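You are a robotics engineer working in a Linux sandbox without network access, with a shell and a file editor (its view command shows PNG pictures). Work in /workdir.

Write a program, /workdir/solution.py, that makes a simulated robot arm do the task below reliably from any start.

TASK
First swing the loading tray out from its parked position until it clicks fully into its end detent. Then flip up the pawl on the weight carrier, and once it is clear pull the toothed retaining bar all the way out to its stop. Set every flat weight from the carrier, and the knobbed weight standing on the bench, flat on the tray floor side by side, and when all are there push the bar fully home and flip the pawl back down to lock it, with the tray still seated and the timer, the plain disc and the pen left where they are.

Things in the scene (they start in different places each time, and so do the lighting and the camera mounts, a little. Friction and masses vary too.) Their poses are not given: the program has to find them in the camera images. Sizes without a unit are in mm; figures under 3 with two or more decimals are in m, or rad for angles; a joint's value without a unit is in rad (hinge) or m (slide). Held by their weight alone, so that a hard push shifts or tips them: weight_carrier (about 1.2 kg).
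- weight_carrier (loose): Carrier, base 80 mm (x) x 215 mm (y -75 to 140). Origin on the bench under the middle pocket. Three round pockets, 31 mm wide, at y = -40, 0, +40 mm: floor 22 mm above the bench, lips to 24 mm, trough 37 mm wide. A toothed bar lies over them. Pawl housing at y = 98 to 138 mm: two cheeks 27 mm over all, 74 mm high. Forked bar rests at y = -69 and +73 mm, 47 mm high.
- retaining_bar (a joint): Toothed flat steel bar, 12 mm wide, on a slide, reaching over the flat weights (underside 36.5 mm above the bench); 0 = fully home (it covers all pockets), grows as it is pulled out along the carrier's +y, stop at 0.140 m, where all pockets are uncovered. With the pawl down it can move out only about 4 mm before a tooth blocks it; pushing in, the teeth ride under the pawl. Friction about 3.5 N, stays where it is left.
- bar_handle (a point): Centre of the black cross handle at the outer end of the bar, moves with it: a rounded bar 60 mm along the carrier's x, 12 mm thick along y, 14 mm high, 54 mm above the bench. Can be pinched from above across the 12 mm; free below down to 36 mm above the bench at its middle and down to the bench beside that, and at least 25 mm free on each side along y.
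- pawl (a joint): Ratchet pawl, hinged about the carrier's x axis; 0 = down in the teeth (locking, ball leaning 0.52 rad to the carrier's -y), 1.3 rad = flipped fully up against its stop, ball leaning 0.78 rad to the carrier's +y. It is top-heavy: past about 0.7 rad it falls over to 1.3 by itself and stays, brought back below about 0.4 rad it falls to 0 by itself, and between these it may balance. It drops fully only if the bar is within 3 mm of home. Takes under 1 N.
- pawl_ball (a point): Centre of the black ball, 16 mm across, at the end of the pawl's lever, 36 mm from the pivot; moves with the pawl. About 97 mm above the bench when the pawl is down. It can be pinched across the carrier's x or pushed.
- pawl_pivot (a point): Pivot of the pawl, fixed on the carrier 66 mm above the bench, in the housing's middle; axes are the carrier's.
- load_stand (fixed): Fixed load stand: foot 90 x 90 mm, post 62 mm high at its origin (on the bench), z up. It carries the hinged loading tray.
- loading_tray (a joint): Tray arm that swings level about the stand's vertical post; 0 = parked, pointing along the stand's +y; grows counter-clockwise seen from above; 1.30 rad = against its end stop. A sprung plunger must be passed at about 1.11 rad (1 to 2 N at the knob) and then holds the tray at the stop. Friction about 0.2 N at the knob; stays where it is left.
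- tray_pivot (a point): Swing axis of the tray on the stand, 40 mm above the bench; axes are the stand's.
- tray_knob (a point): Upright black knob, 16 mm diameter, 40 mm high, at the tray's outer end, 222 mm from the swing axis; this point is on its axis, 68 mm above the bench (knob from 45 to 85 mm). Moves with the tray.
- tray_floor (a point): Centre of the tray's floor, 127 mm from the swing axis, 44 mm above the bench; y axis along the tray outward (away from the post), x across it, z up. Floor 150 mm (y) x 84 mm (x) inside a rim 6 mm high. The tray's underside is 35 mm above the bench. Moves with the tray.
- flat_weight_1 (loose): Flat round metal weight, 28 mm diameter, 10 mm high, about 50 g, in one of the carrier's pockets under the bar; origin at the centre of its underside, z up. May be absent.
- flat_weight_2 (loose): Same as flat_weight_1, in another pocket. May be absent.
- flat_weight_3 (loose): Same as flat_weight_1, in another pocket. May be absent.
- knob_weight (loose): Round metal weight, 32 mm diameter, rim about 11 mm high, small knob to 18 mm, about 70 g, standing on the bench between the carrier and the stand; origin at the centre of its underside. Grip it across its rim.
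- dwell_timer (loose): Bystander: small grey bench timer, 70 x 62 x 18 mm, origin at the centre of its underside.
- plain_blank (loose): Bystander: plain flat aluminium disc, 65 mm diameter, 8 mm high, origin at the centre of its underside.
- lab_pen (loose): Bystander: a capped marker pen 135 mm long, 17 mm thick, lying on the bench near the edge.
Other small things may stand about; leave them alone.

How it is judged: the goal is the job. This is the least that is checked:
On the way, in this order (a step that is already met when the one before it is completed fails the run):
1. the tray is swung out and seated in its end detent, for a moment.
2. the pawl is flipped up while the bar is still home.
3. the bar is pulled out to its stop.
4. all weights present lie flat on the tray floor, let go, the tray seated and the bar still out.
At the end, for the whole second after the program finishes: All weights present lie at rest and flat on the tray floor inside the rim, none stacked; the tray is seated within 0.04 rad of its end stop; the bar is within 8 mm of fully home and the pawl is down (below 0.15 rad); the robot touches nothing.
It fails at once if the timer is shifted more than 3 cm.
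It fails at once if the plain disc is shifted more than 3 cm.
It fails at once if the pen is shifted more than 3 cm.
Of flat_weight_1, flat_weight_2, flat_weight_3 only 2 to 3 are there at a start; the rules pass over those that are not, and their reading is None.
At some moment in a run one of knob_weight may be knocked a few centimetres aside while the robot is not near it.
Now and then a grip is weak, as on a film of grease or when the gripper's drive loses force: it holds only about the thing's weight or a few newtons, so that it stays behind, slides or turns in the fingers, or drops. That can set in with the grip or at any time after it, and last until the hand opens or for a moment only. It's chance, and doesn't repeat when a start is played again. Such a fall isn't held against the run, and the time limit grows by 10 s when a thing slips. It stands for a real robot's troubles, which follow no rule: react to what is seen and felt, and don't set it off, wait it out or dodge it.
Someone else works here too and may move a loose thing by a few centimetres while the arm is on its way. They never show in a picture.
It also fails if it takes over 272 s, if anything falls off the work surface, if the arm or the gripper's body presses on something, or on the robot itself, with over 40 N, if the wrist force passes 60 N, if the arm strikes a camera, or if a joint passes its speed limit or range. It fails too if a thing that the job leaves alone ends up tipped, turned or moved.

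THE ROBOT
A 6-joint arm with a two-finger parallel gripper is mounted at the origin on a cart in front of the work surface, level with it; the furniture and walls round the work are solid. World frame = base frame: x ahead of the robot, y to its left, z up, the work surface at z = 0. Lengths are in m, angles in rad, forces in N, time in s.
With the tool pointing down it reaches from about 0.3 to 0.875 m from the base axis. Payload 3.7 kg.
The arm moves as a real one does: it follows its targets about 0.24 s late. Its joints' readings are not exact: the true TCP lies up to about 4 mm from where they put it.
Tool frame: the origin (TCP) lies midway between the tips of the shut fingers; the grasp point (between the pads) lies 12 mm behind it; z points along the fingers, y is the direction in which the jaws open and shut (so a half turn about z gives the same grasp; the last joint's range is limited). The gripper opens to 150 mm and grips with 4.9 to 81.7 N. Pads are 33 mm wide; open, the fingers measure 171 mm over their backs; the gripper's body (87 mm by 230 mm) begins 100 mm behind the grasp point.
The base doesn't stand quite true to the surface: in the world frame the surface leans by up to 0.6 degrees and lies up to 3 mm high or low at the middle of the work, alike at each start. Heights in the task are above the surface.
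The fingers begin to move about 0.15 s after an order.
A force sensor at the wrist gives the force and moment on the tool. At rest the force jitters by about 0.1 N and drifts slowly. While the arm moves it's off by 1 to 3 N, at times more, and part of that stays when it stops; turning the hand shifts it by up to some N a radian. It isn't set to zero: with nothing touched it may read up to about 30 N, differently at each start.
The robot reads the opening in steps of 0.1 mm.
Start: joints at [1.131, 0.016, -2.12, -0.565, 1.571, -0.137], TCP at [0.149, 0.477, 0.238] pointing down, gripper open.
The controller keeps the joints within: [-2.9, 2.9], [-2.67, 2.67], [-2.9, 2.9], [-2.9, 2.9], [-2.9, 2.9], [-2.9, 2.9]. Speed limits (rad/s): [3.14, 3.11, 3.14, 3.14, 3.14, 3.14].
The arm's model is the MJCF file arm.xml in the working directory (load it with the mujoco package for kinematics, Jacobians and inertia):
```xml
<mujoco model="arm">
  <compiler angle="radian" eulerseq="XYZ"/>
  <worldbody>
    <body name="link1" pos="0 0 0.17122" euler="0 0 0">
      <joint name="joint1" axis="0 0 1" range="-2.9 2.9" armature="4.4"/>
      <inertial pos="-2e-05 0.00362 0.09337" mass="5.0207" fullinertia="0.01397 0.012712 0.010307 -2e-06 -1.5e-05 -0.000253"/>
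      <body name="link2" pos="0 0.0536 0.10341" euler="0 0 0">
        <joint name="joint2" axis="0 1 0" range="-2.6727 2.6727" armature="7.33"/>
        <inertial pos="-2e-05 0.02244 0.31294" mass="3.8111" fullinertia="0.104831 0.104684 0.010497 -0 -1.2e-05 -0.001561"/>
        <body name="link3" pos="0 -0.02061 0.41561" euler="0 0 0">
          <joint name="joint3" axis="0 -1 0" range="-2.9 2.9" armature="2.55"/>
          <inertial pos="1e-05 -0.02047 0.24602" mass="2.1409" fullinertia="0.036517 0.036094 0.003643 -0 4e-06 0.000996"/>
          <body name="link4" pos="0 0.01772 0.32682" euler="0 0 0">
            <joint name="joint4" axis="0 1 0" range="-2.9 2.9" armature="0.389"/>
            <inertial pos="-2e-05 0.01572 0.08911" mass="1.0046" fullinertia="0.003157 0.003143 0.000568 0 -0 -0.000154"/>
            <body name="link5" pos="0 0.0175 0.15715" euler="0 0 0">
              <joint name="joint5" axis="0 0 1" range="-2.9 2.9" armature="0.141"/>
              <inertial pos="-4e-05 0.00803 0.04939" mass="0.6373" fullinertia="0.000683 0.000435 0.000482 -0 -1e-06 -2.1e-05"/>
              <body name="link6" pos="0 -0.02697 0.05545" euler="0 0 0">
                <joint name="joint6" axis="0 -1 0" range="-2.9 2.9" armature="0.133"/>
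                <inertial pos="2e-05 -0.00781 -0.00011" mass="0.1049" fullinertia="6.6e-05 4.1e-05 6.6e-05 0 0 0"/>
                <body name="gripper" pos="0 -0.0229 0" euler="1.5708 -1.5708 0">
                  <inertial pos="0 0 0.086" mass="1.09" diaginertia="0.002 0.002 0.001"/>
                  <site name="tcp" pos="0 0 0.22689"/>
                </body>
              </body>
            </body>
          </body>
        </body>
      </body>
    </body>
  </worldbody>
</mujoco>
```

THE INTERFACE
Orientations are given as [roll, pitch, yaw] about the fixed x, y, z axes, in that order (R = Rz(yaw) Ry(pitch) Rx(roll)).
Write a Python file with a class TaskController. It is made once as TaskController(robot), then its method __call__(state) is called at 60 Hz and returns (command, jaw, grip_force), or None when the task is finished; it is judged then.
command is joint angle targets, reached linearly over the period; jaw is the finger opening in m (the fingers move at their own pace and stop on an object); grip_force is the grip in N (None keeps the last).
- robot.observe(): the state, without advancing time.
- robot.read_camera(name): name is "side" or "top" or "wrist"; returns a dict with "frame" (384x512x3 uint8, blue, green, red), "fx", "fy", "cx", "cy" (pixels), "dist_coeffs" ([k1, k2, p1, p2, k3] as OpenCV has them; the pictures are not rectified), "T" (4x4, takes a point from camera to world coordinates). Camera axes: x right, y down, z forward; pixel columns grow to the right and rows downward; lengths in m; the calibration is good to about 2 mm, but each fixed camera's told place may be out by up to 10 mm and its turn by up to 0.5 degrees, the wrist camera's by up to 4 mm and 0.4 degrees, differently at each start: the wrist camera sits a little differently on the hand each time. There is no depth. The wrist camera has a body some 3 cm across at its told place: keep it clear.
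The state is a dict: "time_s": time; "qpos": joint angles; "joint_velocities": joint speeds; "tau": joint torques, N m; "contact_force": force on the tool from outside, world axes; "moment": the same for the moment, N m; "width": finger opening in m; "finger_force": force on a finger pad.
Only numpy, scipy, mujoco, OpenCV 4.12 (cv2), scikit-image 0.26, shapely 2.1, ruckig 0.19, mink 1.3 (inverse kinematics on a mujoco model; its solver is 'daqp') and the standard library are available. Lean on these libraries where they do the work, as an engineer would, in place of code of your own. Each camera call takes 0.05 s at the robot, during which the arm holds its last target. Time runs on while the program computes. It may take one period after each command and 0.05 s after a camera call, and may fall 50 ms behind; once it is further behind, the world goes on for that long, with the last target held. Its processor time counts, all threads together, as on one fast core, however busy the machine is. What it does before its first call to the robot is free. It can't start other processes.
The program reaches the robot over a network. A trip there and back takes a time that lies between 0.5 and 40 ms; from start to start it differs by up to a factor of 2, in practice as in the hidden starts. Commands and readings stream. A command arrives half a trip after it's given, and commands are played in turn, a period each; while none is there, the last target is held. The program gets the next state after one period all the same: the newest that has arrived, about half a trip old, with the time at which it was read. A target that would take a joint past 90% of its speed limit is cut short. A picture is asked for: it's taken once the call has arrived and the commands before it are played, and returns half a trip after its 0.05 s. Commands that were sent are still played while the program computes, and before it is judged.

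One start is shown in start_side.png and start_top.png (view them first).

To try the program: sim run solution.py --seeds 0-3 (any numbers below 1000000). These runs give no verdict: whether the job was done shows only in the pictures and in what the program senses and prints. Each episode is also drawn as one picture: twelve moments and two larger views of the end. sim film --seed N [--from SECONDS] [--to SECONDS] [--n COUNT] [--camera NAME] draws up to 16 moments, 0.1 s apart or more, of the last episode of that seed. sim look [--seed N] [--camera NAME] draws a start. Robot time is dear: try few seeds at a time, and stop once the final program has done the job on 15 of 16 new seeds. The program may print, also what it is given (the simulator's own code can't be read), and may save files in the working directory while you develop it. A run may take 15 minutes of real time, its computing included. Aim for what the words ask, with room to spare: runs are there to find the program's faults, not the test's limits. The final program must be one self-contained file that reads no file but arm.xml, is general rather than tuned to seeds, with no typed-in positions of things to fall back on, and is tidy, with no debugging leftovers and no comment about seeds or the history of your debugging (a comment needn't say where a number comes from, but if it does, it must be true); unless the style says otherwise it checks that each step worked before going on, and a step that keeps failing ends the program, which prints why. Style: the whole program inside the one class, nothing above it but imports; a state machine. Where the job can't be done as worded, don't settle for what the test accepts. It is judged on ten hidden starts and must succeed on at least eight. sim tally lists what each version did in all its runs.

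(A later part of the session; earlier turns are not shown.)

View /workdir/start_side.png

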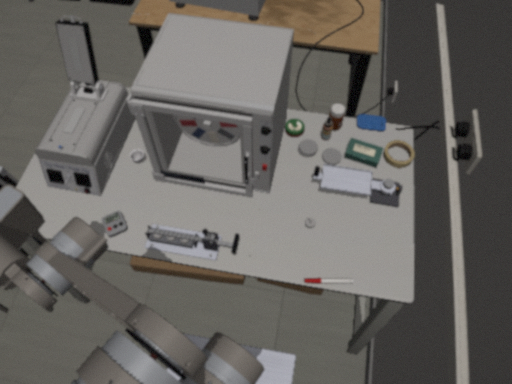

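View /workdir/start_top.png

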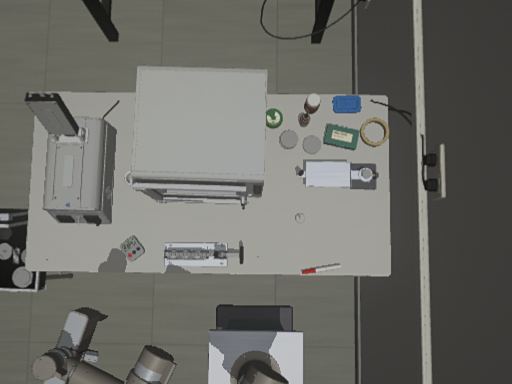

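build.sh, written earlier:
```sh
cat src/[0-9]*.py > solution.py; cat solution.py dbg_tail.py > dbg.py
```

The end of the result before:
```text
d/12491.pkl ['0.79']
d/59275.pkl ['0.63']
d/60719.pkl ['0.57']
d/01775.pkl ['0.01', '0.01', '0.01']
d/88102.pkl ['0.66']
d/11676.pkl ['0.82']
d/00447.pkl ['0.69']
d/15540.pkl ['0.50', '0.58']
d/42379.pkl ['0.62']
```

```bash
cd /workdir; python3 - <<'E'
from ed import *
rep('''        self.on_tray = [weight for weight in weights if not weight["uneven"]]
''','''        self.on_tray = [weight for weight in weights if not weight["uneven"]]
        knobs = [self._knob_score(view, weight["pose"]) for weight in self.on_tray if weight["kind"] == "knobbed"]
        if len(self.on_tray) >= self.total and max(knobs, default=1) < 0.2:
            raise self.GaveUp("the knobbed weight lies upside down, and the hand cannot turn it over")
''')
E
sh build.sh; md5sum solution.py; time sim run solution.py --seeds 100-103
```

```text
d2d67f52b1fe5b51f9bc7dc2aa75418e  solution.py
seed 100: ran (153.88 s, 10.19 s of it while the program computed)
  peaks (forces smoothed over 0.04 s; joint_speed as a share of its limit): {'wrist_N': 21.82, 'joint_speed': 0.65}; upsets: ['knob_weight knocked at 26.8 s']
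  printed:
    Finished: 3 weights on the tray, bar home, pawl down.
seed 101: ran (153.92 s, 10.09 s of it while the program computed)
  peaks (forces smoothed over 0.04 s; joint_speed as a share of its limit): {'wrist_N': 19.11, 'joint_speed': 0.65}; upsets: ['knob_weight knocked at 31.2 s']
  printed:
    Finished: 3 weights on the tray, bar home, pawl down.
seed 102: ran (174.03 s, 11.84 s of it while the program computed)
  peaks (forces smoothed over 0.04 s; joint_speed as a share of its limit): {'wrist_N': 21.01, 'joint_speed': 0.64}; upsets: ['knob_weight was moved 26 mm at 10.5 s', 'knob_weight knocked at 53.4 s']
  printed:
    Finished: 4 weights on the tray, bar home, pawl down.
seed 103: ran (176.79 s, 11.93 s of it while the program computed)
  peaks (forces smoothed over 0.04 s; joint_speed as a share of its limit): {'wrist_N': 19.91, 'joint_speed': 0.64}; upsets: ['knob_weight was moved 18 mm at 9.6 s', 'knob_weight knocked at 34.2 s']
  printed:
    Finished: 4 weights on the tray, bar home, pawl down.
seed 100 drawn, picture: /workdir/pics/film_26_100.png
seed 101 drawn, picture: /workdir/pics/film_26_101.png
seed 102 drawn, picture: /workdir/pics/film_26_102.png
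seed 103 drawn, picture: /workdir/pics/film_26_103.png
4 run

real	2m7.835s
user	0m0.012s
sys	0m0.012s
```

```bash
cd /workdir && md5sum solution.py && ls -la pics | tail -20 && sim tally | tail -20
```

```text
d2d67f52b1fe5b51f9bc7dc2aa75418e  solution.py
-rw-r--r-- 1 agent agent 223427 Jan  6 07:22 look_24.png
-rw-r--r-- 1 agent agent 222330 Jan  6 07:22 look_25.png
-rw-r--r-- 1 agent agent 223112 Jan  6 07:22 look_26.png
-rw-r--r-- 1 agent agent 224054 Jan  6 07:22 look_27.png
-rw-r--r-- 1 agent agent 221016 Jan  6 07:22 look_28.png
-rw-r--r-- 1 agent agent 221401 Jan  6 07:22 look_29.png
-rw-r--r-- 1 agent agent 223876 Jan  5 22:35 look_3.png
-rw-r--r-- 1 agent agent 224577 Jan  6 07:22 look_30.png
-rw-r--r-- 1 agent agent 228743 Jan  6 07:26 look_31.png
-rw-r--r-- 1 agent agent 223445 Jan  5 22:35 look_4.png
-rw-r--r-- 1 agent agent 226899 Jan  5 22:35 look_5.png
-rw-r--r-- 1 agent agent 222188 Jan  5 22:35 look_6.png
-rw-r--r-- 1 agent agent 220488 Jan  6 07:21 look_7.png
-rw-r--r-- 1 agent agent 221793 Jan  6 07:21 look_8.png
-rw-r--r-- 1 agent agent 224198 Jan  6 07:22 look_9.png
-rw-r--r-- 1 agent agent 196735 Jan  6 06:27 part_0_1.png
-rw-r--r-- 1 agent agent 412161 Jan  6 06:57 part_1_7.png
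-rw-r--r-- 1 agent agent 379323 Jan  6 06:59 part_2_7.png
-rw-r--r-- 1 agent agent 299991 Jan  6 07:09 part_3_8.png
-rw-r--r-- 1 agent agent 206470 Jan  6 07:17 part_4_8.png
versions 1-7: 11 runs
version 8, inj7.py: 1 runs, on seeds 7; peak wrist force 17 N, highest fall 92 mm, largest shift of a thing to be left alone 0 mm
version 9, inj5.py: 1 runs, on seeds 5; peak wrist force 20 N, highest fall 108 mm, largest shift of a thing to be left alone 0 mm
version 10, under.py: 1 runs, on seeds 3; peak wrist force 18 N, highest fall 0 mm, largest shift of a thing to be left alone 0 mm
version 11, inj7.py: 1 runs, on seeds 7; peak wrist force 17 N, highest fall 77 mm, largest shift of a thing to be left alone 0 mm
version 12, under.py: 1 runs, on seeds 4; peak wrist force 17 N, highest fall 0 mm, largest shift of a thing to be left alone 0 mm
version 13, inj8.py: 1 runs, on seeds 8; peak wrist force 16 N, highest fall 99 mm, largest shift of a thing to be left alone 0 mm
version 14, under.py: 1 runs, on seeds 4; peak wrist force 20 N, highest fall 0 mm, largest shift of a thing to be left alone 0 mm
version 15, inj8.py: 1 runs, on seeds 8; peak wrist force 19 N, highest fall 100 mm, largest shift of a thing to be left alone 0 mm
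version 16, edge.py: 1 runs, on seeds 8; peak wrist force 41 N, highest fall 57 mm, largest shift of a thing to be left alone 0 mm
version 17, edge.py: 1 runs, on seeds 8; peak wrist force 21 N, highest fall 45 mm, largest shift of a thing to be left alone 0 mm
version 18, edge.py: 1 runs, on seeds 9; peak wrist force 18 N, highest fall 52 mm, largest shift of a thing to be left alone 0 mm
version 19, solution.py as it stands: 4 runs, on seeds 100-103; peak wrist force 22 N, highest fall 0 mm, largest shift of a thing to be left alone 0 mm
```

```bash
cd /workdir && ls pics | grep film | tail; cat > mont.py <<'E'
import sys,glob,cv2,numpy as np
rows=[]
for s in sys.argv[1:]:
    import os
    f=max(glob.glob(f'pics/film_*_{s}.png'),key=os.path.getmtime)
    im=cv2.imread(f); rows.append(im[675:])
cv2.imwrite('m.png',np.vstack(rows)); print(np.vstack(rows).shape)
E
python mont.py 100 101 102 103
```

View /workdir/m.png

```text
film_26_100.png
film_26_101.png
film_26_102.png
film_26_103.png
film_2_0.png
film_3_1.png
film_4_1.png
film_5_1.png
film_7_1.png
film_7_2.png
(1800, 1200, 3)
```

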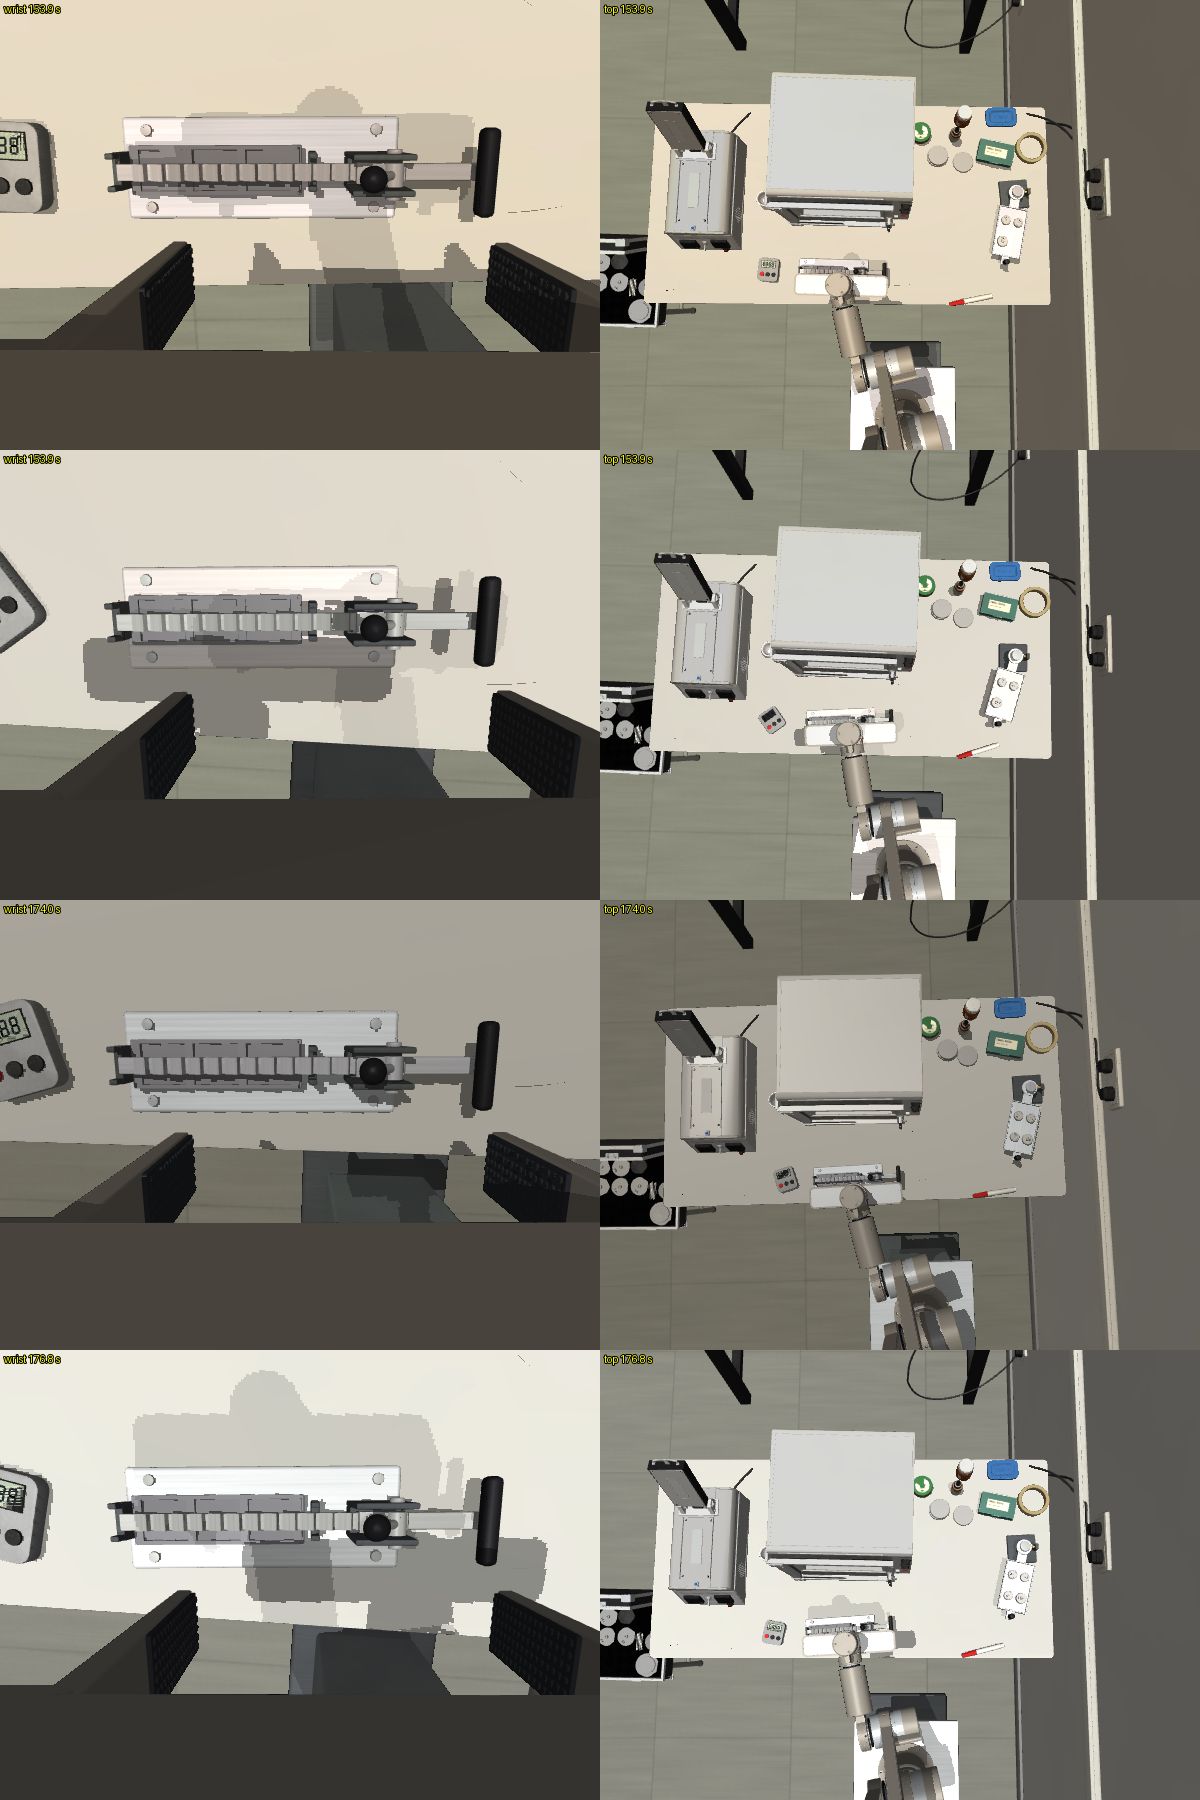

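```bash
cd /workdir && sim run solution.py --seeds 104-107 2>&1 | tee r104.txt; python mont.py 104 105 106 107
```

View /workdir/m.png

```text
seed 104: ran (174.75 s, 11.74 s of it while the program computed)
  peaks (forces smoothed over 0.04 s; joint_speed as a share of its limit): {'wrist_N': 21.92, 'joint_speed': 0.65}; upsets: ['knob_weight knocked at 28.8 s']
  printed:
    Finished: 4 weights on the tray, bar home, pawl down.
seed 105: ran (155.26 s, 10.17 s of it while the program computed)
  peaks (forces smoothed over 0.04 s; joint_speed as a share of its limit): {'wrist_N': 20.82, 'joint_speed': 0.63}; upsets: ['knob_weight was moved 29 mm at 15.4 s', 'knob_weight knocked at 45.8 s']
  printed:
    Finished: 3 weights on the tray, bar home, pawl down.
seed 106: ran (152.81 s, 10.18 s of it while the program computed)
  peaks (forces smoothed over 0.04 s; joint_speed as a share of its limit): {'wrist_N': 19.83, 'joint_speed': 0.63}; upsets: ['knob_weight knocked at 53.8 s']
  printed:
    Finished: 3 weights on the tray, bar home, pawl down.
seed 107: ran (154.52 s, 10.06 s of it while the program computed)
  peaks (forces smoothed over 0.04 s; joint_speed as a share of its limit): {'wrist_N': 20.53, 'joint_speed': 0.65}; upsets: ['knob_weight knocked at 25.1 s']
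  printed:
    Finished: 3 weights on the tray, bar home, pawl down.
seed 104 drawn, picture: /workdir/pics/film_30_104.png
seed 105 drawn, picture: /workdir/pics/film_30_105.png
seed 106 drawn, picture: /workdir/pics/film_30_106.png
seed 107 drawn, picture: /workdir/pics/film_30_107.png
4 run
(1800, 1200, 3)
```

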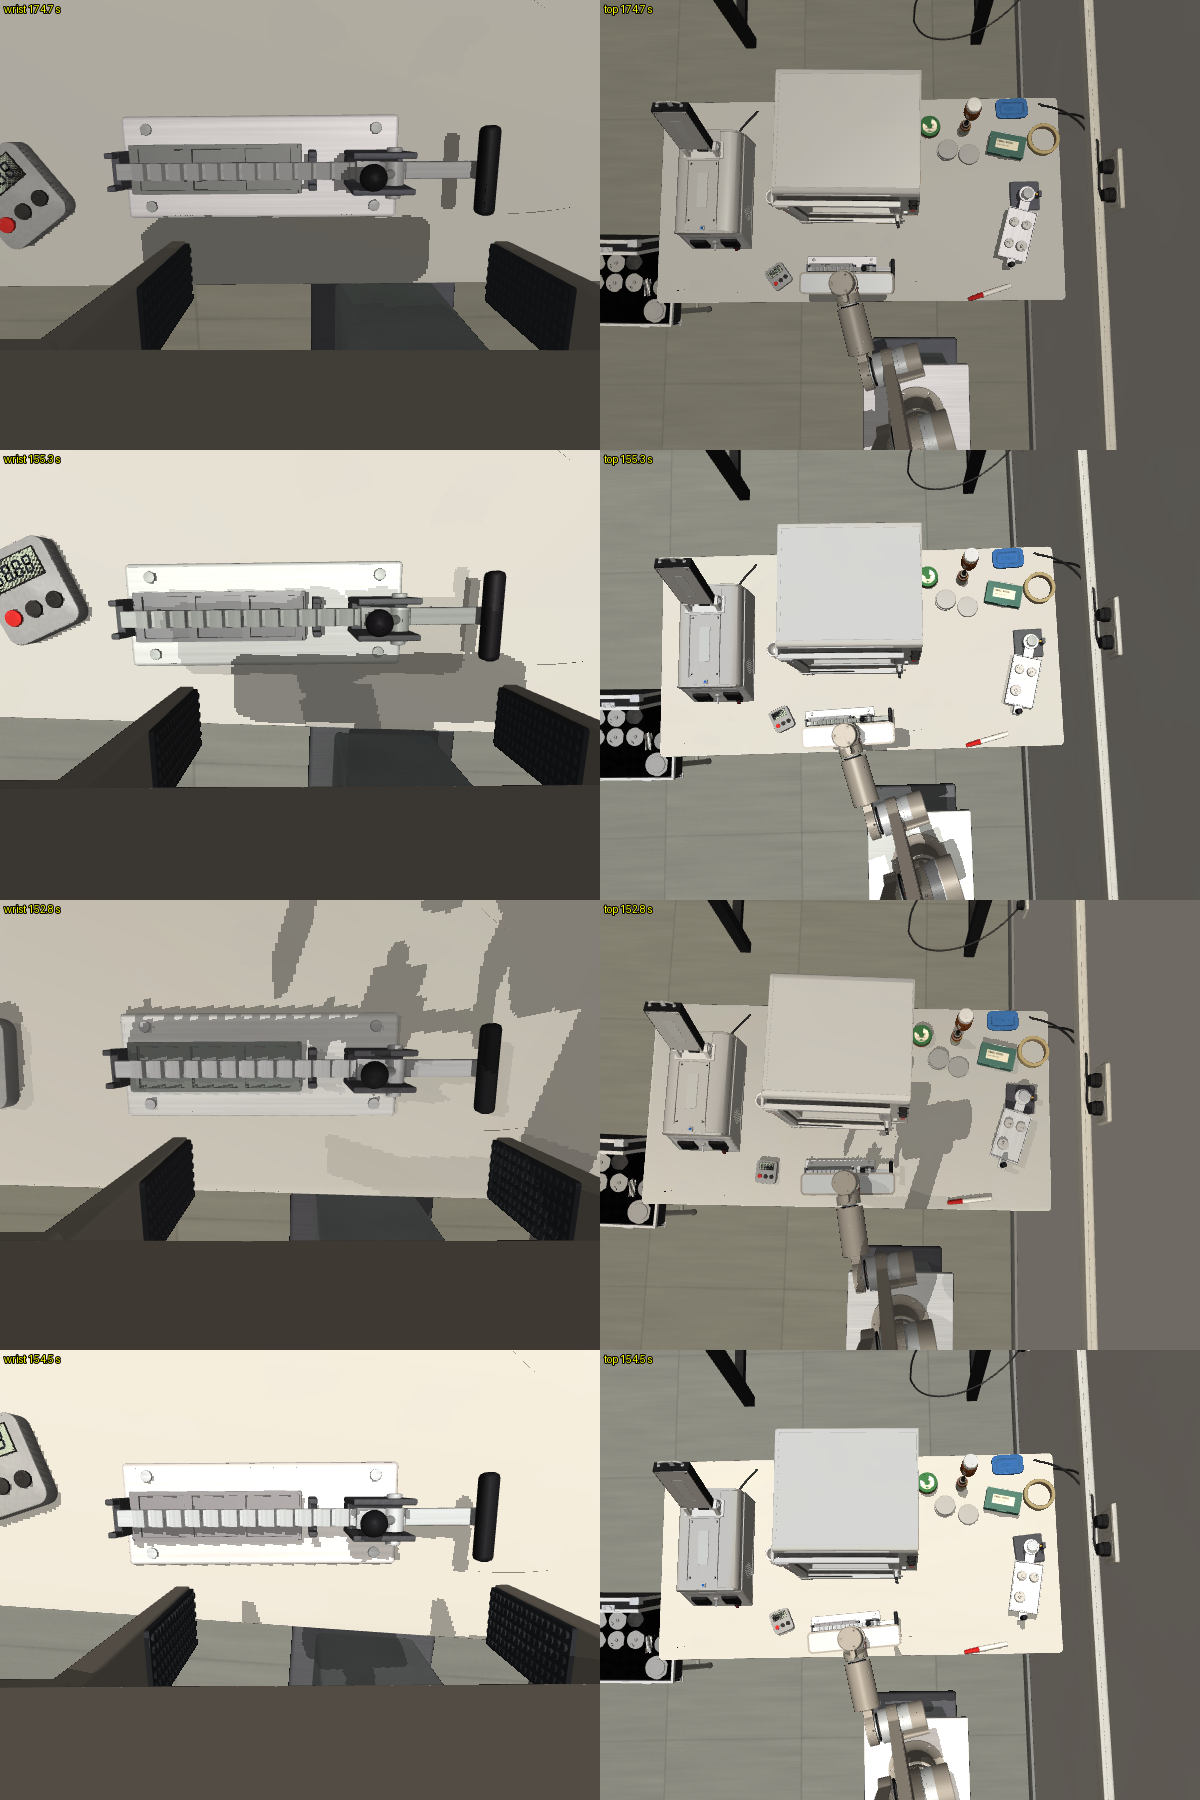

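```bash
cd /workdir && sim run solution.py --seeds 108-111 2>&1 | tee r108.txt; python mont.py 108 109 110 111
```

View /workdir/m.png

```text
seed 108: ran (127.95 s, 9.62 s of it while the program computed)
  peaks (forces smoothed over 0.04 s; joint_speed as a share of its limit): {'wrist_N': 18.1, 'joint_speed': 0.66}; upsets: ['knob_weight was moved 27 mm at 9.6 s', 'knob_weight knocked at 34.4 s']
  printed:
    Giving up in state 'inspect tray': the knobbed weight lies upside down, and the hand cannot turn it over.
seed 109: ran (154.77 s, 10.32 s of it while the program computed)
  peaks (forces smoothed over 0.04 s; joint_speed as a share of its limit): {'wrist_N': 23.04, 'joint_speed': 0.63}
  printed:
    Finished: 3 weights on the tray, bar home, pawl down.
seed 110: ran (172.82 s, 11.86 s of it while the program computed)
  peaks (forces smoothed over 0.04 s; joint_speed as a share of its limit): {'wrist_N': 21.13, 'joint_speed': 0.66}; upsets: ['knob_weight knocked at 39.6 s']
  printed:
    Finished: 4 weights on the tray, bar home, pawl down.
seed 111: ran (183.57 s, 10.68 s of it while the program computed)
  peaks (forces smoothed over 0.04 s; joint_speed as a share of its limit): {'wrist_N': 19.53, 'joint_speed': 0.64}; upsets: ['knob_weight knocked at 25.4 s']
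  printed:
    Finished: 3 weights on the tray, bar home, pawl down.
seed 108 drawn, picture: /workdir/pics/film_34_108.png
seed 109 drawn, picture: /workdir/pics/film_34_109.png
seed 110 drawn, picture: /workdir/pics/film_34_110.png
seed 111 drawn, picture: /workdir/pics/film_34_111.png
4 run
(1800, 1200, 3)
```

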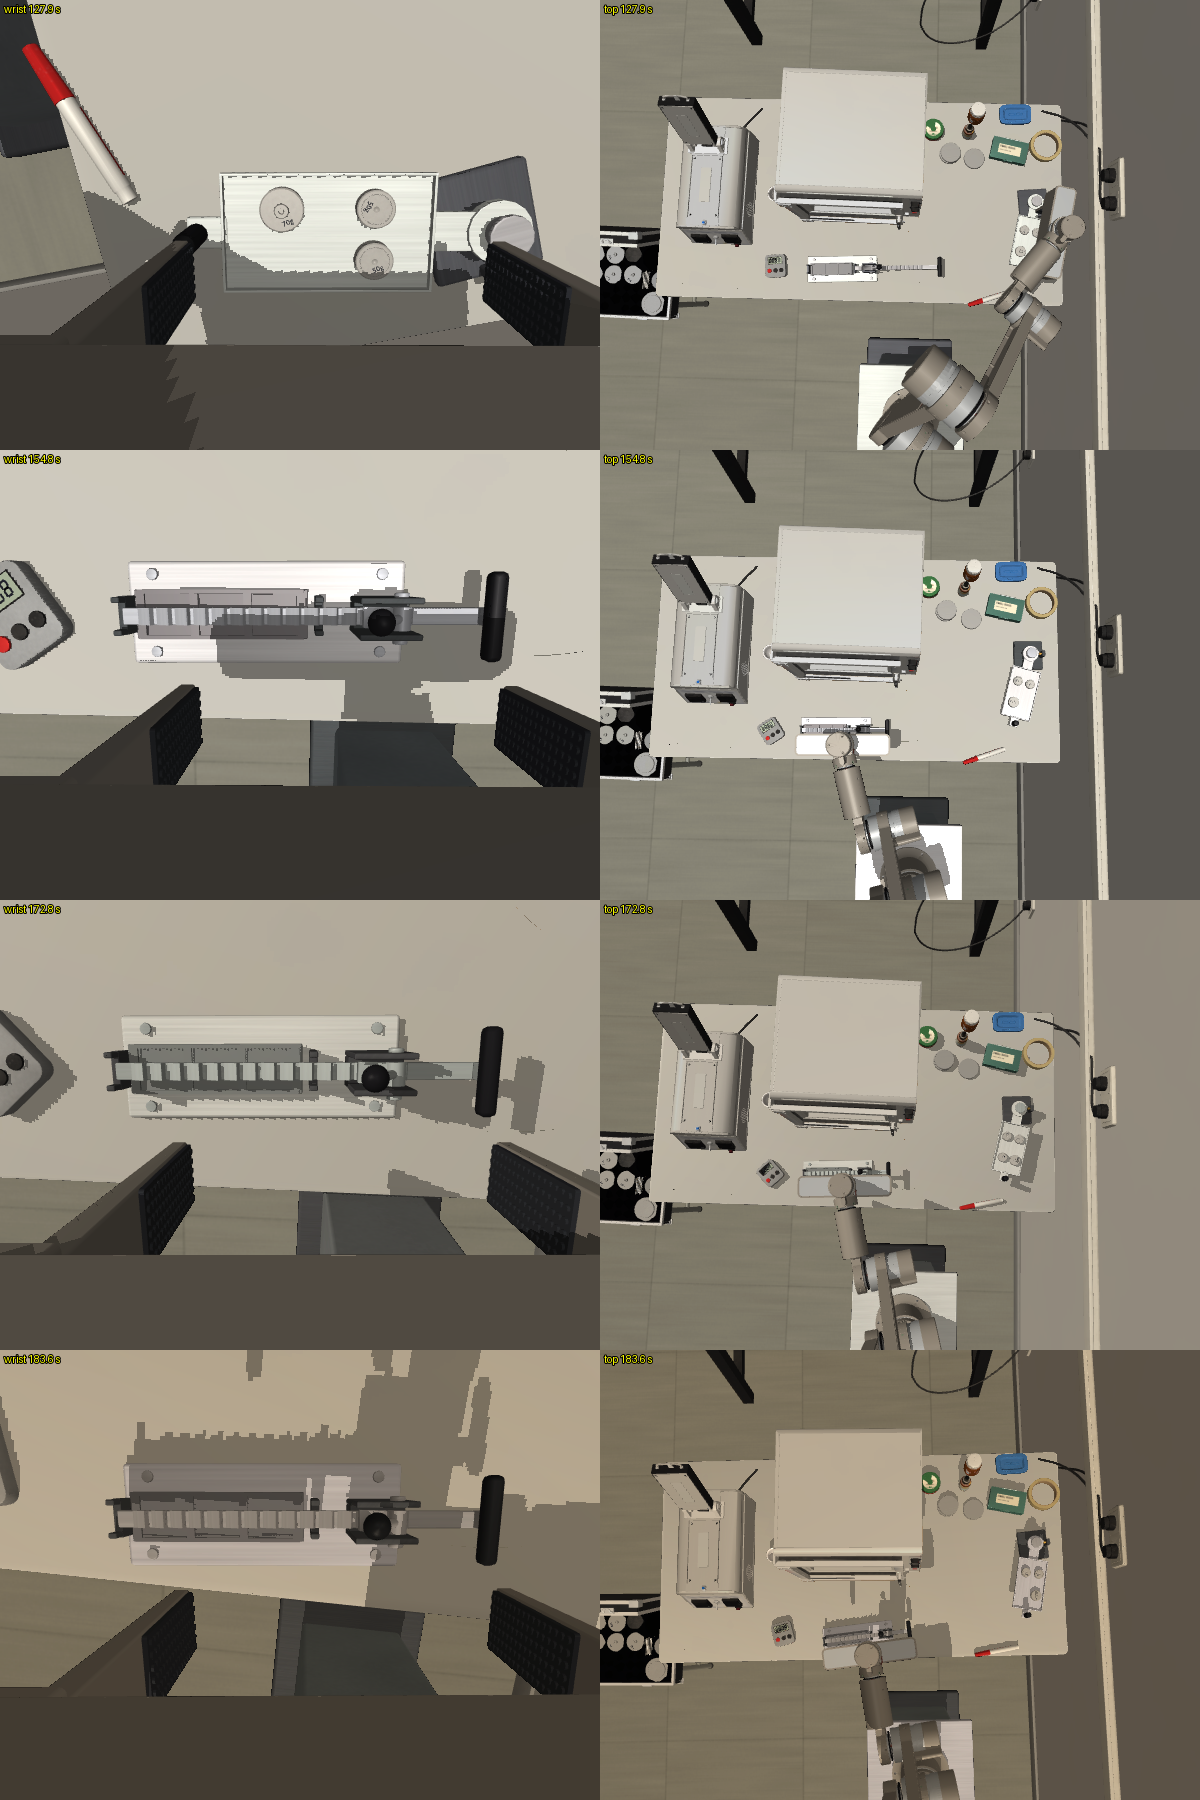

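```bash
cd /workdir && cat src/1_machine.py; cat build.sh
```

```bash
cd /workdir && cat src/4_vision.py
```

```bash
cd /workdir && cat src/0_head.py src/2_skills.py
```

View /workdir/pics/film_34_111.png

```text
    class Blocked(Exception):
        """The hand met something on its way."""

    class GaveUp(Exception):
        """A step keeps failing."""

    def __init__(self, robot):
        cv2.setNumThreads(1)
        self.robot = robot
        model = mujoco.MjModel.from_xml_path("arm.xml")
        self.commanded, self.measured = mink.Configuration(model), mink.Configuration(model)
        self.reach_task = mink.FrameTask("tcp", "site", position_cost=1.0, orientation_cost=0.3)
        self.limits = [mink.ConfigurationLimit(model)]
        self.body_edges, self.trough_edges = self._make_body_edges()
        self.rim_edges = self._make_rim_edges()

        self.sensed = self.hand = None          # newest readings; commanded pose of the hand
        self.unloaded = None                    # what the force sensor reads with nothing touched
        self.jaw, self.grip = self.OPEN, self.GRIP
        self.mount = np.zeros(6)                # correction to the wrist camera's told pose
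        self.pockets_felt = False               # whether the pockets' height has been checked by touch
        self.carrier = self.stand = None        # poses
        self.landmark = None                    # where the carrier stood at first
        self.push_origin = None                 # where it stood before the bar was pushed
        self.total = 0                          # number of weights
        self.in_pockets, self.on_tray, self.misplaced = [], [], []
        self.weight = None                      # the weight in work
        self.lost_at = None                     # where a weight was last missed
        self.misses = []                        # (place, yaw) of grasps that failed
        self.attempts = collections.Counter()

        self.states = {
            "survey": self._survey, "calibrate": self._calibrate, "touch bench": self._touch_bench,
            "find stand": self._find_stand, "seat tray": self._seat_tray,
            "raise pawl": self._raise_pawl, "pull bar": self._pull_bar,
            "choose": self._choose, "view pockets": self._view_pockets, "search": self._search_bench,
            "topple": self._topple, "approach": self._approach, "grip": self._grip_weight,
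            "carry": self._carry, "place": self._place, "inspect tray": self._inspect_tray,
            "push bar": self._push_bar, "lower pawl": self._lower_pawl,
            "back off": self._back_off, "park": self._park}
        self.state, self.running, self.resume = "survey", self._survey(), None

    def __call__(self, state):
        self.sensed = state
        if self.hand is None:
            self.commanded.update(np.array(state["qpos"]))
            self.hand, self.unloaded = self._actual(), np.array(state["contact_force"])
        while self.state != "done":
            try:
                next(self.running)
                return self.commanded.q, self.jaw, self.grip
            except StopIteration as finished:
                self._enter(finished.value)
            except self.Blocked:
                print(f"Unexpected contact in state '{self.state}'.")
                if self.state != "back off":
                    self.resume = self.state
                self._enter("done" if self.state == "park" else "back off")
            except self.GaveUp as reason:
                print(f"Giving up in state '{self.state}': {reason}.")
                self._enter("park")
        return None

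    def _enter(self, state):
        self.state = state
        if state != "done":
            self.running = self.states[state]()

    def _attempt(self, limit, complaint):
        """Counts a try at a step, and ends the program once there have been too many."""
        self.attempts[complaint] += 1
        if self.attempts[complaint] > limit:
            raise self.GaveUp(f"{complaint}, and the tries allowed for that are used up")

    # ------------------------------------------------------------------ states

    def _survey(self):
        """Finds the carrier and the stand roughly, from above."""
        self._attempt(3, "the top camera does not show the carrier and the stand")
        yield
        view = self.robot.read_camera("top")
        (carrier, carrier_score), (tray, tray_score) = self._rough_carrier(view), self._rough_tray(view)
        if min(carrier_score, tray_score) < 0.45:
            return "survey"
        self.carrier, self.stand, self.landmark = np.r_[carrier, 0, 0], np.r_[tray, 0], carrier[:2]
        return "calibrate"

    def _calibrate(self):
        """Views the carrier with the hand turned three ways: that gives its pose and the camera's mount."""
        self._attempt(3, "the wrist camera's views of the carrier do not agree")
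        views = []
        for turn, x, y, z in ((1.3, 0.035, 0.07, 0.15), (-1.3, 0.04, 0.015, 0.13), (0, 0.045, 0.055, 0.13)):
            yield from self._move([*self._to_world(self.carrier, [x, y, z]), self._lengthwise_yaw() + turn])
            views.append((yield from self._look()))
            pose = self._fit_carrier(views[-1])
            if pose is None:
                return "calibrate"
            self.carrier = pose
        for _ in range(2):
            self.carrier, self.mount, share = self._fit(
                views, self._carrier_shape, self.carrier, [0.005, 0.005, 0.005, 0.005, 0.005, 0.03, 0.004, 0.1],
                [0.003, 0.003, 0, 0.004, 0.004, 0.006])
        if share < 0.7 or abs(self.mount[:2]).max() > 0.009:
            self.mount = np.zeros(6)
            return "calibrate"
        self.landmark = self.carrier[:2].copy()
        return "touch bench"

    def _touch_bench(self):
        """Ties the camera's heights to the arm's by touching the free bench beyond the handle."""
        self._attempt(2, "the bench is not felt")
        spot = np.r_[self._to_world(self.carrier, [0.025, self.HANDLE_Y + 0.04, 0]), self._lengthwise_yaw()]
        self.jaw = 0.0
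        yield from self._travel(self._above(spot))
        error = yield from self._touch(spot, 0.011, 0.008)
        if error is None:
            return "touch bench"
        self._correct_heights(error)
        return "find stand"

    def _find_stand(self):
        """Finds the tray's rim, then the foot under it, which tells how far the tray is swung already."""
        self._attempt(3, "the wrist camera does not show the stand")
        yaw = self._nearest(self.stand[self.YAW], 0.0)
        yield from self._travel(self._viewpoint(self._to_world(self.stand, [0, 0.09, 0]), yaw, 0.16))
        view = yield from self._look()
        turns = self.stand[self.YAW] + np.arange(-0.12, 0.121, 0.02)
        pose, _ = self._search(view, self._tray_shape, self.stand, self.YAW, turns, 0.039)
        pose, _, _ = self._fit([view], self._tray_shape, pose, [0.005, 0.005, 0.004, 0, 0, 0.03, 0])
        heading = pose[self.YAW]
        pose, _ = self._search(view, self._foot_shape, pose, self.YAW, heading + np.arange(-1.0, 0.2, 0.02), 0.003)
        pose[self.SWING] = heading - pose[self.YAW]
        pose, _, share = self._fit([view], self._stand_shape, pose, [0.005, 0.005, 0.004, 0.002, 0.002, 0.03, 0.03])
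        if share < 0.55:
            return "find stand"
        self.stand = pose
        return "seat tray"

    def _seat_tray(self):
        """Leads the knob round its arc between the fingers until the end stop is felt."""
        self._attempt(4, "the tray is not seated")
        start, slack = self.stand[self.SWING], 0.002 / self.KNOB_Y
        facing = self._nearest(self.stand[self.YAW] + np.pi / 2, -np.pi / 2)

        def at(swing):
            knob = [-self.KNOB_Y * np.sin(swing), self.KNOB_Y * np.cos(swing), 0.062]
            return np.r_[self._to_world(self.stand, knob), facing + swing]

        self.jaw = 0.05
        yield from self._travel(self._above(at(start)))
        yield from self._descend(at(start))
        yield from self._set_jaw(0.020)
        near = max(start, self.SEATED - 0.05)
        yield from self._follow([at(s) for s in self._ramp(start, near, 0.45, 1.2)])
        yield from self._settle()
        end = self.SEATED + slack + 0.05
        yield from self._feel([at(s) for s in np.arange(near, end, 0.035 * self.PERIOD)], 5.0)
        yield from self._set_jaw(0.045)
        self.stand[self.SWING] = self.SEATED
        yield from self._view_tray(self.hand[3])
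        if not self._seated():
            return "seat tray"
        return "inspect tray" if self.carrier[self.BAR] > self.BAR_OUT / 2 else "raise pawl"

    def _raise_pawl(self):
        yield from self._view_carrier()
        if self.carrier[self.PAWL] > self.PAWL_UP - 0.2:
            return "pull bar"
        self._attempt(4, "the pawl is not up")
        yield from self._flip_pawl(self.PAWL_UP - 0.2)
        return "raise pawl"

    def _pull_bar(self):
        view = yield from self._view_carrier()
        if self.carrier[self.BAR] > self.BAR_OUT - 0.003:
            self._count_pockets(view)
            return "choose"
        if self.carrier[self.PAWL] < self.PAWL_UP - 0.3:
            return "raise pawl"
        self._attempt(4, "the bar is not out")
        yield from self._slide_bar(self.BAR_OUT)
        return "pull bar"

    def _choose(self):
        """Decides which weight is next, if any."""
        yield
        if self.misplaced:
            self.weight = self.misplaced.pop(0)
            return "approach"
        if self.in_pockets:
            return "view pockets"
        return "search" if len(self.on_tray) < self.total else "push bar"

    def _view_pockets(self):
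        """Looks into the pockets and takes the weight nearest to the pawl."""
        self._attempt(12, "the pockets are not empty")
        yield from self._rise()
        self.jaw = 0.11
        over = self._to_world(self.carrier, [0.02, -0.02, self.TRAVEL_Z])
        yield from self._travel([*over, self._lengthwise_yaw() - np.pi / 2])
        view = yield from self._look()
        pose = self._fit_carrier(view)
        if pose is None:
            view = yield from self._view_carrier()
        else:
            self.carrier = pose
        self._count_pockets(view)
        if not self.in_pockets:
            return "choose"
        self.weight = self.in_pockets[0]
        return "approach"

    def _search_bench(self):
        """Looks for a weight that is neither in a pocket nor on the tray, starting where it should be."""
        yield from self._rise()
        self.jaw = self.OPEN
        between = self._open_bench()
        spots = [between, between + [0.07, -0.05, 0], between + [-0.1, -0.12, 0]]
        spots += [np.r_[self.landmark + [0.05, y], 0] for y in (-0.3, -0.15, 0.0, 0.15)]
        likely = between if self.lost_at is None else self.lost_at
        self.lost_at, doubtful = None, []
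        while spots:
            spots.sort(key=lambda spot: np.linalg.norm((spot - likely)[:2]))
            likely = spots.pop(0)
            yield from self._travel(self._viewpoint(likely, 0.0, 0.17))
            view = yield from self._look()
            for weight in self._loose_weights(view, likely):
                if weight["score"] > self.CLEAR:
                    self.weight = weight
                    return "approach"
                if not self._tried_yaws(weight):
                    doubtful.append(weight)
            self.weight = self._upright_weight(view, likely) if "flat" in self._missing_kinds() else None
            if self.weight:
                return "topple"
        if doubtful:
            self.weight = self._distinct(doubtful)[0]
            return "approach"
        self._attempt(1, "a weight is nowhere to be seen")
        return "inspect tray"

    def _topple(self):
        """Tips over a flat weight that has come to stand on its edge, so that its printed face is up."""
        self._attempt(4, "a weight is still standing on its edge")
        pose = self.weight["pose"]
        self.lost_at = pose[:3]
        yaw = self._nearest(pose[self.YAW], 0.0)
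        side = np.sign(self._to_local(pose, self._open_bench())[1])
        yield from self._travel(self._checked(self._viewpoint(self._to_world(pose, [0, 0.1 * side, 0]), yaw, 0.13)))
        view = yield from self._look()
        upright = self._find_upright(view, pose[:3], 0.008)
        if upright["score"] < 0.55:
            return "search"
        if not self._printed(view, upright["pose"], side):
            side = -side
        if self._tallest_near(self._to_world(pose, [0, 0.022 * side, 0]), 0.02) > pose[2] + 0.012:
            yield from self._shift_upright(pose, -side)
            return "search"
        start, end = (self._checked(np.r_[self._to_world(pose, [0, side * y, z]), yaw])
                      for y, z in ((0.022, 0.016), (-0.002, 0.028)))      # rising, so that it tips and doesn't slide
        self.jaw = 0.0
        yield from self._travel(self._above(start))
        yield from self._set_jaw(0.0)
        yield from self._descend(start + [0, 0, 0.016, 0])
        yield from self._follow([*self._creep(self.hand, start, 0.015), *self._creep(start, end, 0.025)], 6.0)
        yield from self._settle()
        return "search"

    def _approach(self):
        """Looks at the weight once more from close by and, where its height is in doubt, touches its top."""
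        self._attempt(12, "not all weights are on the tray")
        weight = self.weight
        self.jaw = 0.07
        hover = self._plan_grasp(weight) + [0, 0, 0.035, 0]
        if "pocket" not in weight:
            hover[2] = max(hover[2], self._tallest_near(hover, 0.06) + 0.012)
        yield from self._travel(self._above(hover))
        yield from self._move(hover, pace=self.CARRY)
        view = yield from self._look()
        found = self._distinct([match for kind in (["flat"] if "pocket" in weight else self._missing_kinds())
                                for match in self._find_weights(view, kind, weight["pose"][:3], 0.012, 0.5)])
        if not found:
            return self._missed()
        weight.update(found[0])
        if weight.get("uneven") or ("pocket" in weight and not self.pockets_felt):
            top = np.r_[weight["pose"][:3] + [0, 0, self.TOP[weight["kind"]]], hover[3]]
            self.jaw = 0.0
            yield from self._move([*top[:2], *hover[2:]])
            error = yield from self._touch(top, *((0.022, 0.016) if weight.get("uneven") else (0.006, 0.006)))
            if error is None:
                return self._missed()
            if weight.get("uneven"):
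                ray = self._camera(view)[:3, 3] - top[:3]
                weight["pose"][:3] += error * ray / ray[2]
            else:
                weight["pose"][2] += error
                self._correct_heights(error)
                self.pockets_felt = True
        return "grip"

    def _grip_weight(self):
        """Grips the weight across its rim, as low as its surroundings allow, and lifts it a little."""
        weight = self.weight
        grasp, gap = self._plan_grasp(weight, self.hand[3]), self._opening(weight)
        on_level_floor = "pocket" not in weight and not weight["uneven"]
        yield from self._set_jaw(gap, wait=self.jaw < gap)
        yield from self._move([*grasp[:2], *self.hand[2:]])
        yield from self._descend(grasp + [0, 0, 0.016 if weight.get("uneven") else 0.011, 0])
        if on_level_floor:
            path = self._creep(self.hand, grasp - [0, 0, 0.005, 0], 0.007)
        else:
            path = self._creep(self.hand, grasp + [0, 0, 0.003, 0], 0.010)
        if (yield from self._feel(path, 2.0)):
            if on_level_floor and self.hand[2] < grasp[2] + 0.005:
                weight["pose"][2] = self.hand[2]
            yield from self._move(self.hand + [0, 0, 0.0012, 0], pace=self.SLOW)
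        yield from self._settle(0.0005)
        weight["offset"] = Rotation.from_euler("z", -grasp[3]).apply(self.hand[:3] - weight["pose"][:3])
        if weight["offset"][2] < 0.008:
            yield from self._set_jaw(0.0)
            if 0.023 < self.sensed["width"] < 0.034:
                weight["kind"] = "knobbed" if self.sensed["width"] > 0.0285 else "flat"
                yield from self._move(self.hand + [0, 0, 0.012, 0], pace=self.SLOW)
                yield from self._settle(0.002)
                yield from self._move(self.hand + np.r_[self._way_out(weight), 0, 0], pace=self.SLOW)
                yield from self._settle(0.002)
                if self._holding():
                    return "carry"
            elif self._holding():
                yield from self._set_jaw(gap)
        print("The weight did not come with the hand.")
        return self._missed()

    def _carry(self):
        """Carries the weight to above a free spot of the tray, noting the place if it is lost on the way."""
        weight = self.weight
        weight["rest"], via = self._free_spot(weight), []
        if self._to_local(self.carrier, self.hand[:3])[1] < 0.07:
            # Round the pawl's housing, not over it: a weight that falls between the cheeks is stuck.
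            via = [self._above(np.r_[self.hand[:3], max(self.hand[3], -0.6)]),
                   self._above(np.r_[self._to_world(self.carrier, [-0.035, 0.065, 0]), 0.2])]
        for _ in self._travel(self._above(weight["rest"]), self.CARRY, via):
            if self._holding():
                weight["pose"][:2] = self._actual()[:2]
            yield
        if self._holding():
            return "place"
        print("The weight slipped out of the hand.")
        self.lost_at = weight["pose"][:3]
        return "inspect tray"

    def _place(self):
        """Lowers the weight until the floor is felt, and lets go. One that has turned in the fingers hangs lower."""
        rest, diameter = self.weight["rest"], 2 * self.RADIUS[self.weight["kind"]]
        turned = self.sensed["width"] < diameter - 0.004
        yield from self._descend(rest + [0, 0, 0.03 if turned else 0.011, 0])
        close = rest + [0, 0, 0.002, 0]
        if self._holding():
            yield from self._feel([*self._creep(self.hand, close, 0.012),
                                   *self._creep(close, rest - [0, 0, 0.010, 0], 0.005)], 1.5)
        if self._holding():
            for gap in np.linspace(self.sensed["width"], diameter + 0.007, 20):
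                self.jaw = gap
                yield
            yield from self._set_jaw(self.jaw)
        else:
            print("The weight slipped out of the hand over the tray.")
        self.weight["pose"][:2] = rest[:2]
        self.on_tray.append(self.weight)
        self.in_pockets = [other for other in self.in_pockets if other is not self.weight]
        return "inspect tray"

    def _inspect_tray(self):
        """Sorts the weights on the tray into those flat on its floor and those on the rim or on another."""
        view = yield from self._view_tray(self._placing_yaw())
        if not self._seated():
            return "seat tray"
        floor = self._floor_pose()
        expected = [weight["pose"][:2] for weight in self.on_tray]
        found = [weight for kind in self.RADIUS for weight in self._find_weights(view, kind, floor[:3], 0.09, self.FAINT)
                 if weight["score"] > self.CLEAR or any(np.linalg.norm(weight["pose"][:2] - e) < 0.005 for e in expected)]
        weights = []
        for weight in self._distinct(found):
            radius = self.RADIUS[weight["kind"]]
            overhang = (abs(self._to_local(floor, weight["pose"][:3])[:2]) + radius - [0.042, 0.075]).max()
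            if overhang < radius + 0.002:
                weights.append(dict(weight, uneven=overhang > 0.002))
        for i, weight in enumerate(weights):
            weight["uneven"] |= any(self._gap(weight, other) < -0.002 for other in weights[i + 1:])
        self.misplaced = [weight for weight in weights if weight["uneven"]]
        self.on_tray = [weight for weight in weights if not weight["uneven"]]
        knobs = [self._knob_score(view, weight["pose"]) for weight in self.on_tray if weight["kind"] == "knobbed"]
        if len(self.on_tray) >= self.total and max(knobs, default=1) < 0.2:
            raise self.GaveUp("the knobbed weight lies upside down, and the hand cannot turn it over")
        return "choose"

    def _push_bar(self):
        """Pushes the bar home: in short strokes until the carrier is seen to stay put, as things stand behind it."""
        view = yield from self._view_carrier()
        if self.carrier[self.BAR] < 0.002:
            return "lower pawl"
        if self.carrier[self.BAR] > self.BAR_OUT - 0.01:
            self._count_pockets(view)
            if self.in_pockets:
                return "choose"
        self._attempt(7, "the bar is not home")
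        first = self.push_origin is None
        if first:
            self.push_origin = self.carrier[:3].copy()
        slid = self._to_local(self.carrier, self.push_origin)[1]
        if first or slid > 0.008:
            yield from self._slide_bar(max(self.carrier[self.BAR] - 0.018, 0.0), draw_back=slid)
        else:
            yield from self._slide_bar(0.0)
        return "push bar"

    def _lower_pawl(self):
        yield from self._view_carrier()
        if self.carrier[self.BAR] > 0.003:
            return "push bar"
        if self.carrier[self.PAWL] < 0.1:
            print(f"Finished: {len(self.on_tray)} weights on the tray, bar home, pawl down.")
            return "park"
        self._attempt(4, "the pawl is not down")
        yield from self._flip_pawl(0.12)
        return "lower pawl"

    def _back_off(self):
        """Gets clear after an unexpected contact, and takes up the interrupted state again."""
        self._attempt(4, "the hand is still running into things")
        carrying = self.resume in ("carry", "place")
        self.grip = self.GRIP
        if self._holding() and not carrying:
            yield from self._set_jaw(self.sensed["width"] + 0.008)
        yield from self._rise()
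        if self.resume in ("approach", "grip"):
            return self._missed()
        return "carry" if carrying else self.resume

    def _park(self):
        yield from self._rise()
        yield from self._settle()
        return "done"

cat src/[0-9]*.py > solution.py; cat solution.py dbg_tail.py > dbg.py
```

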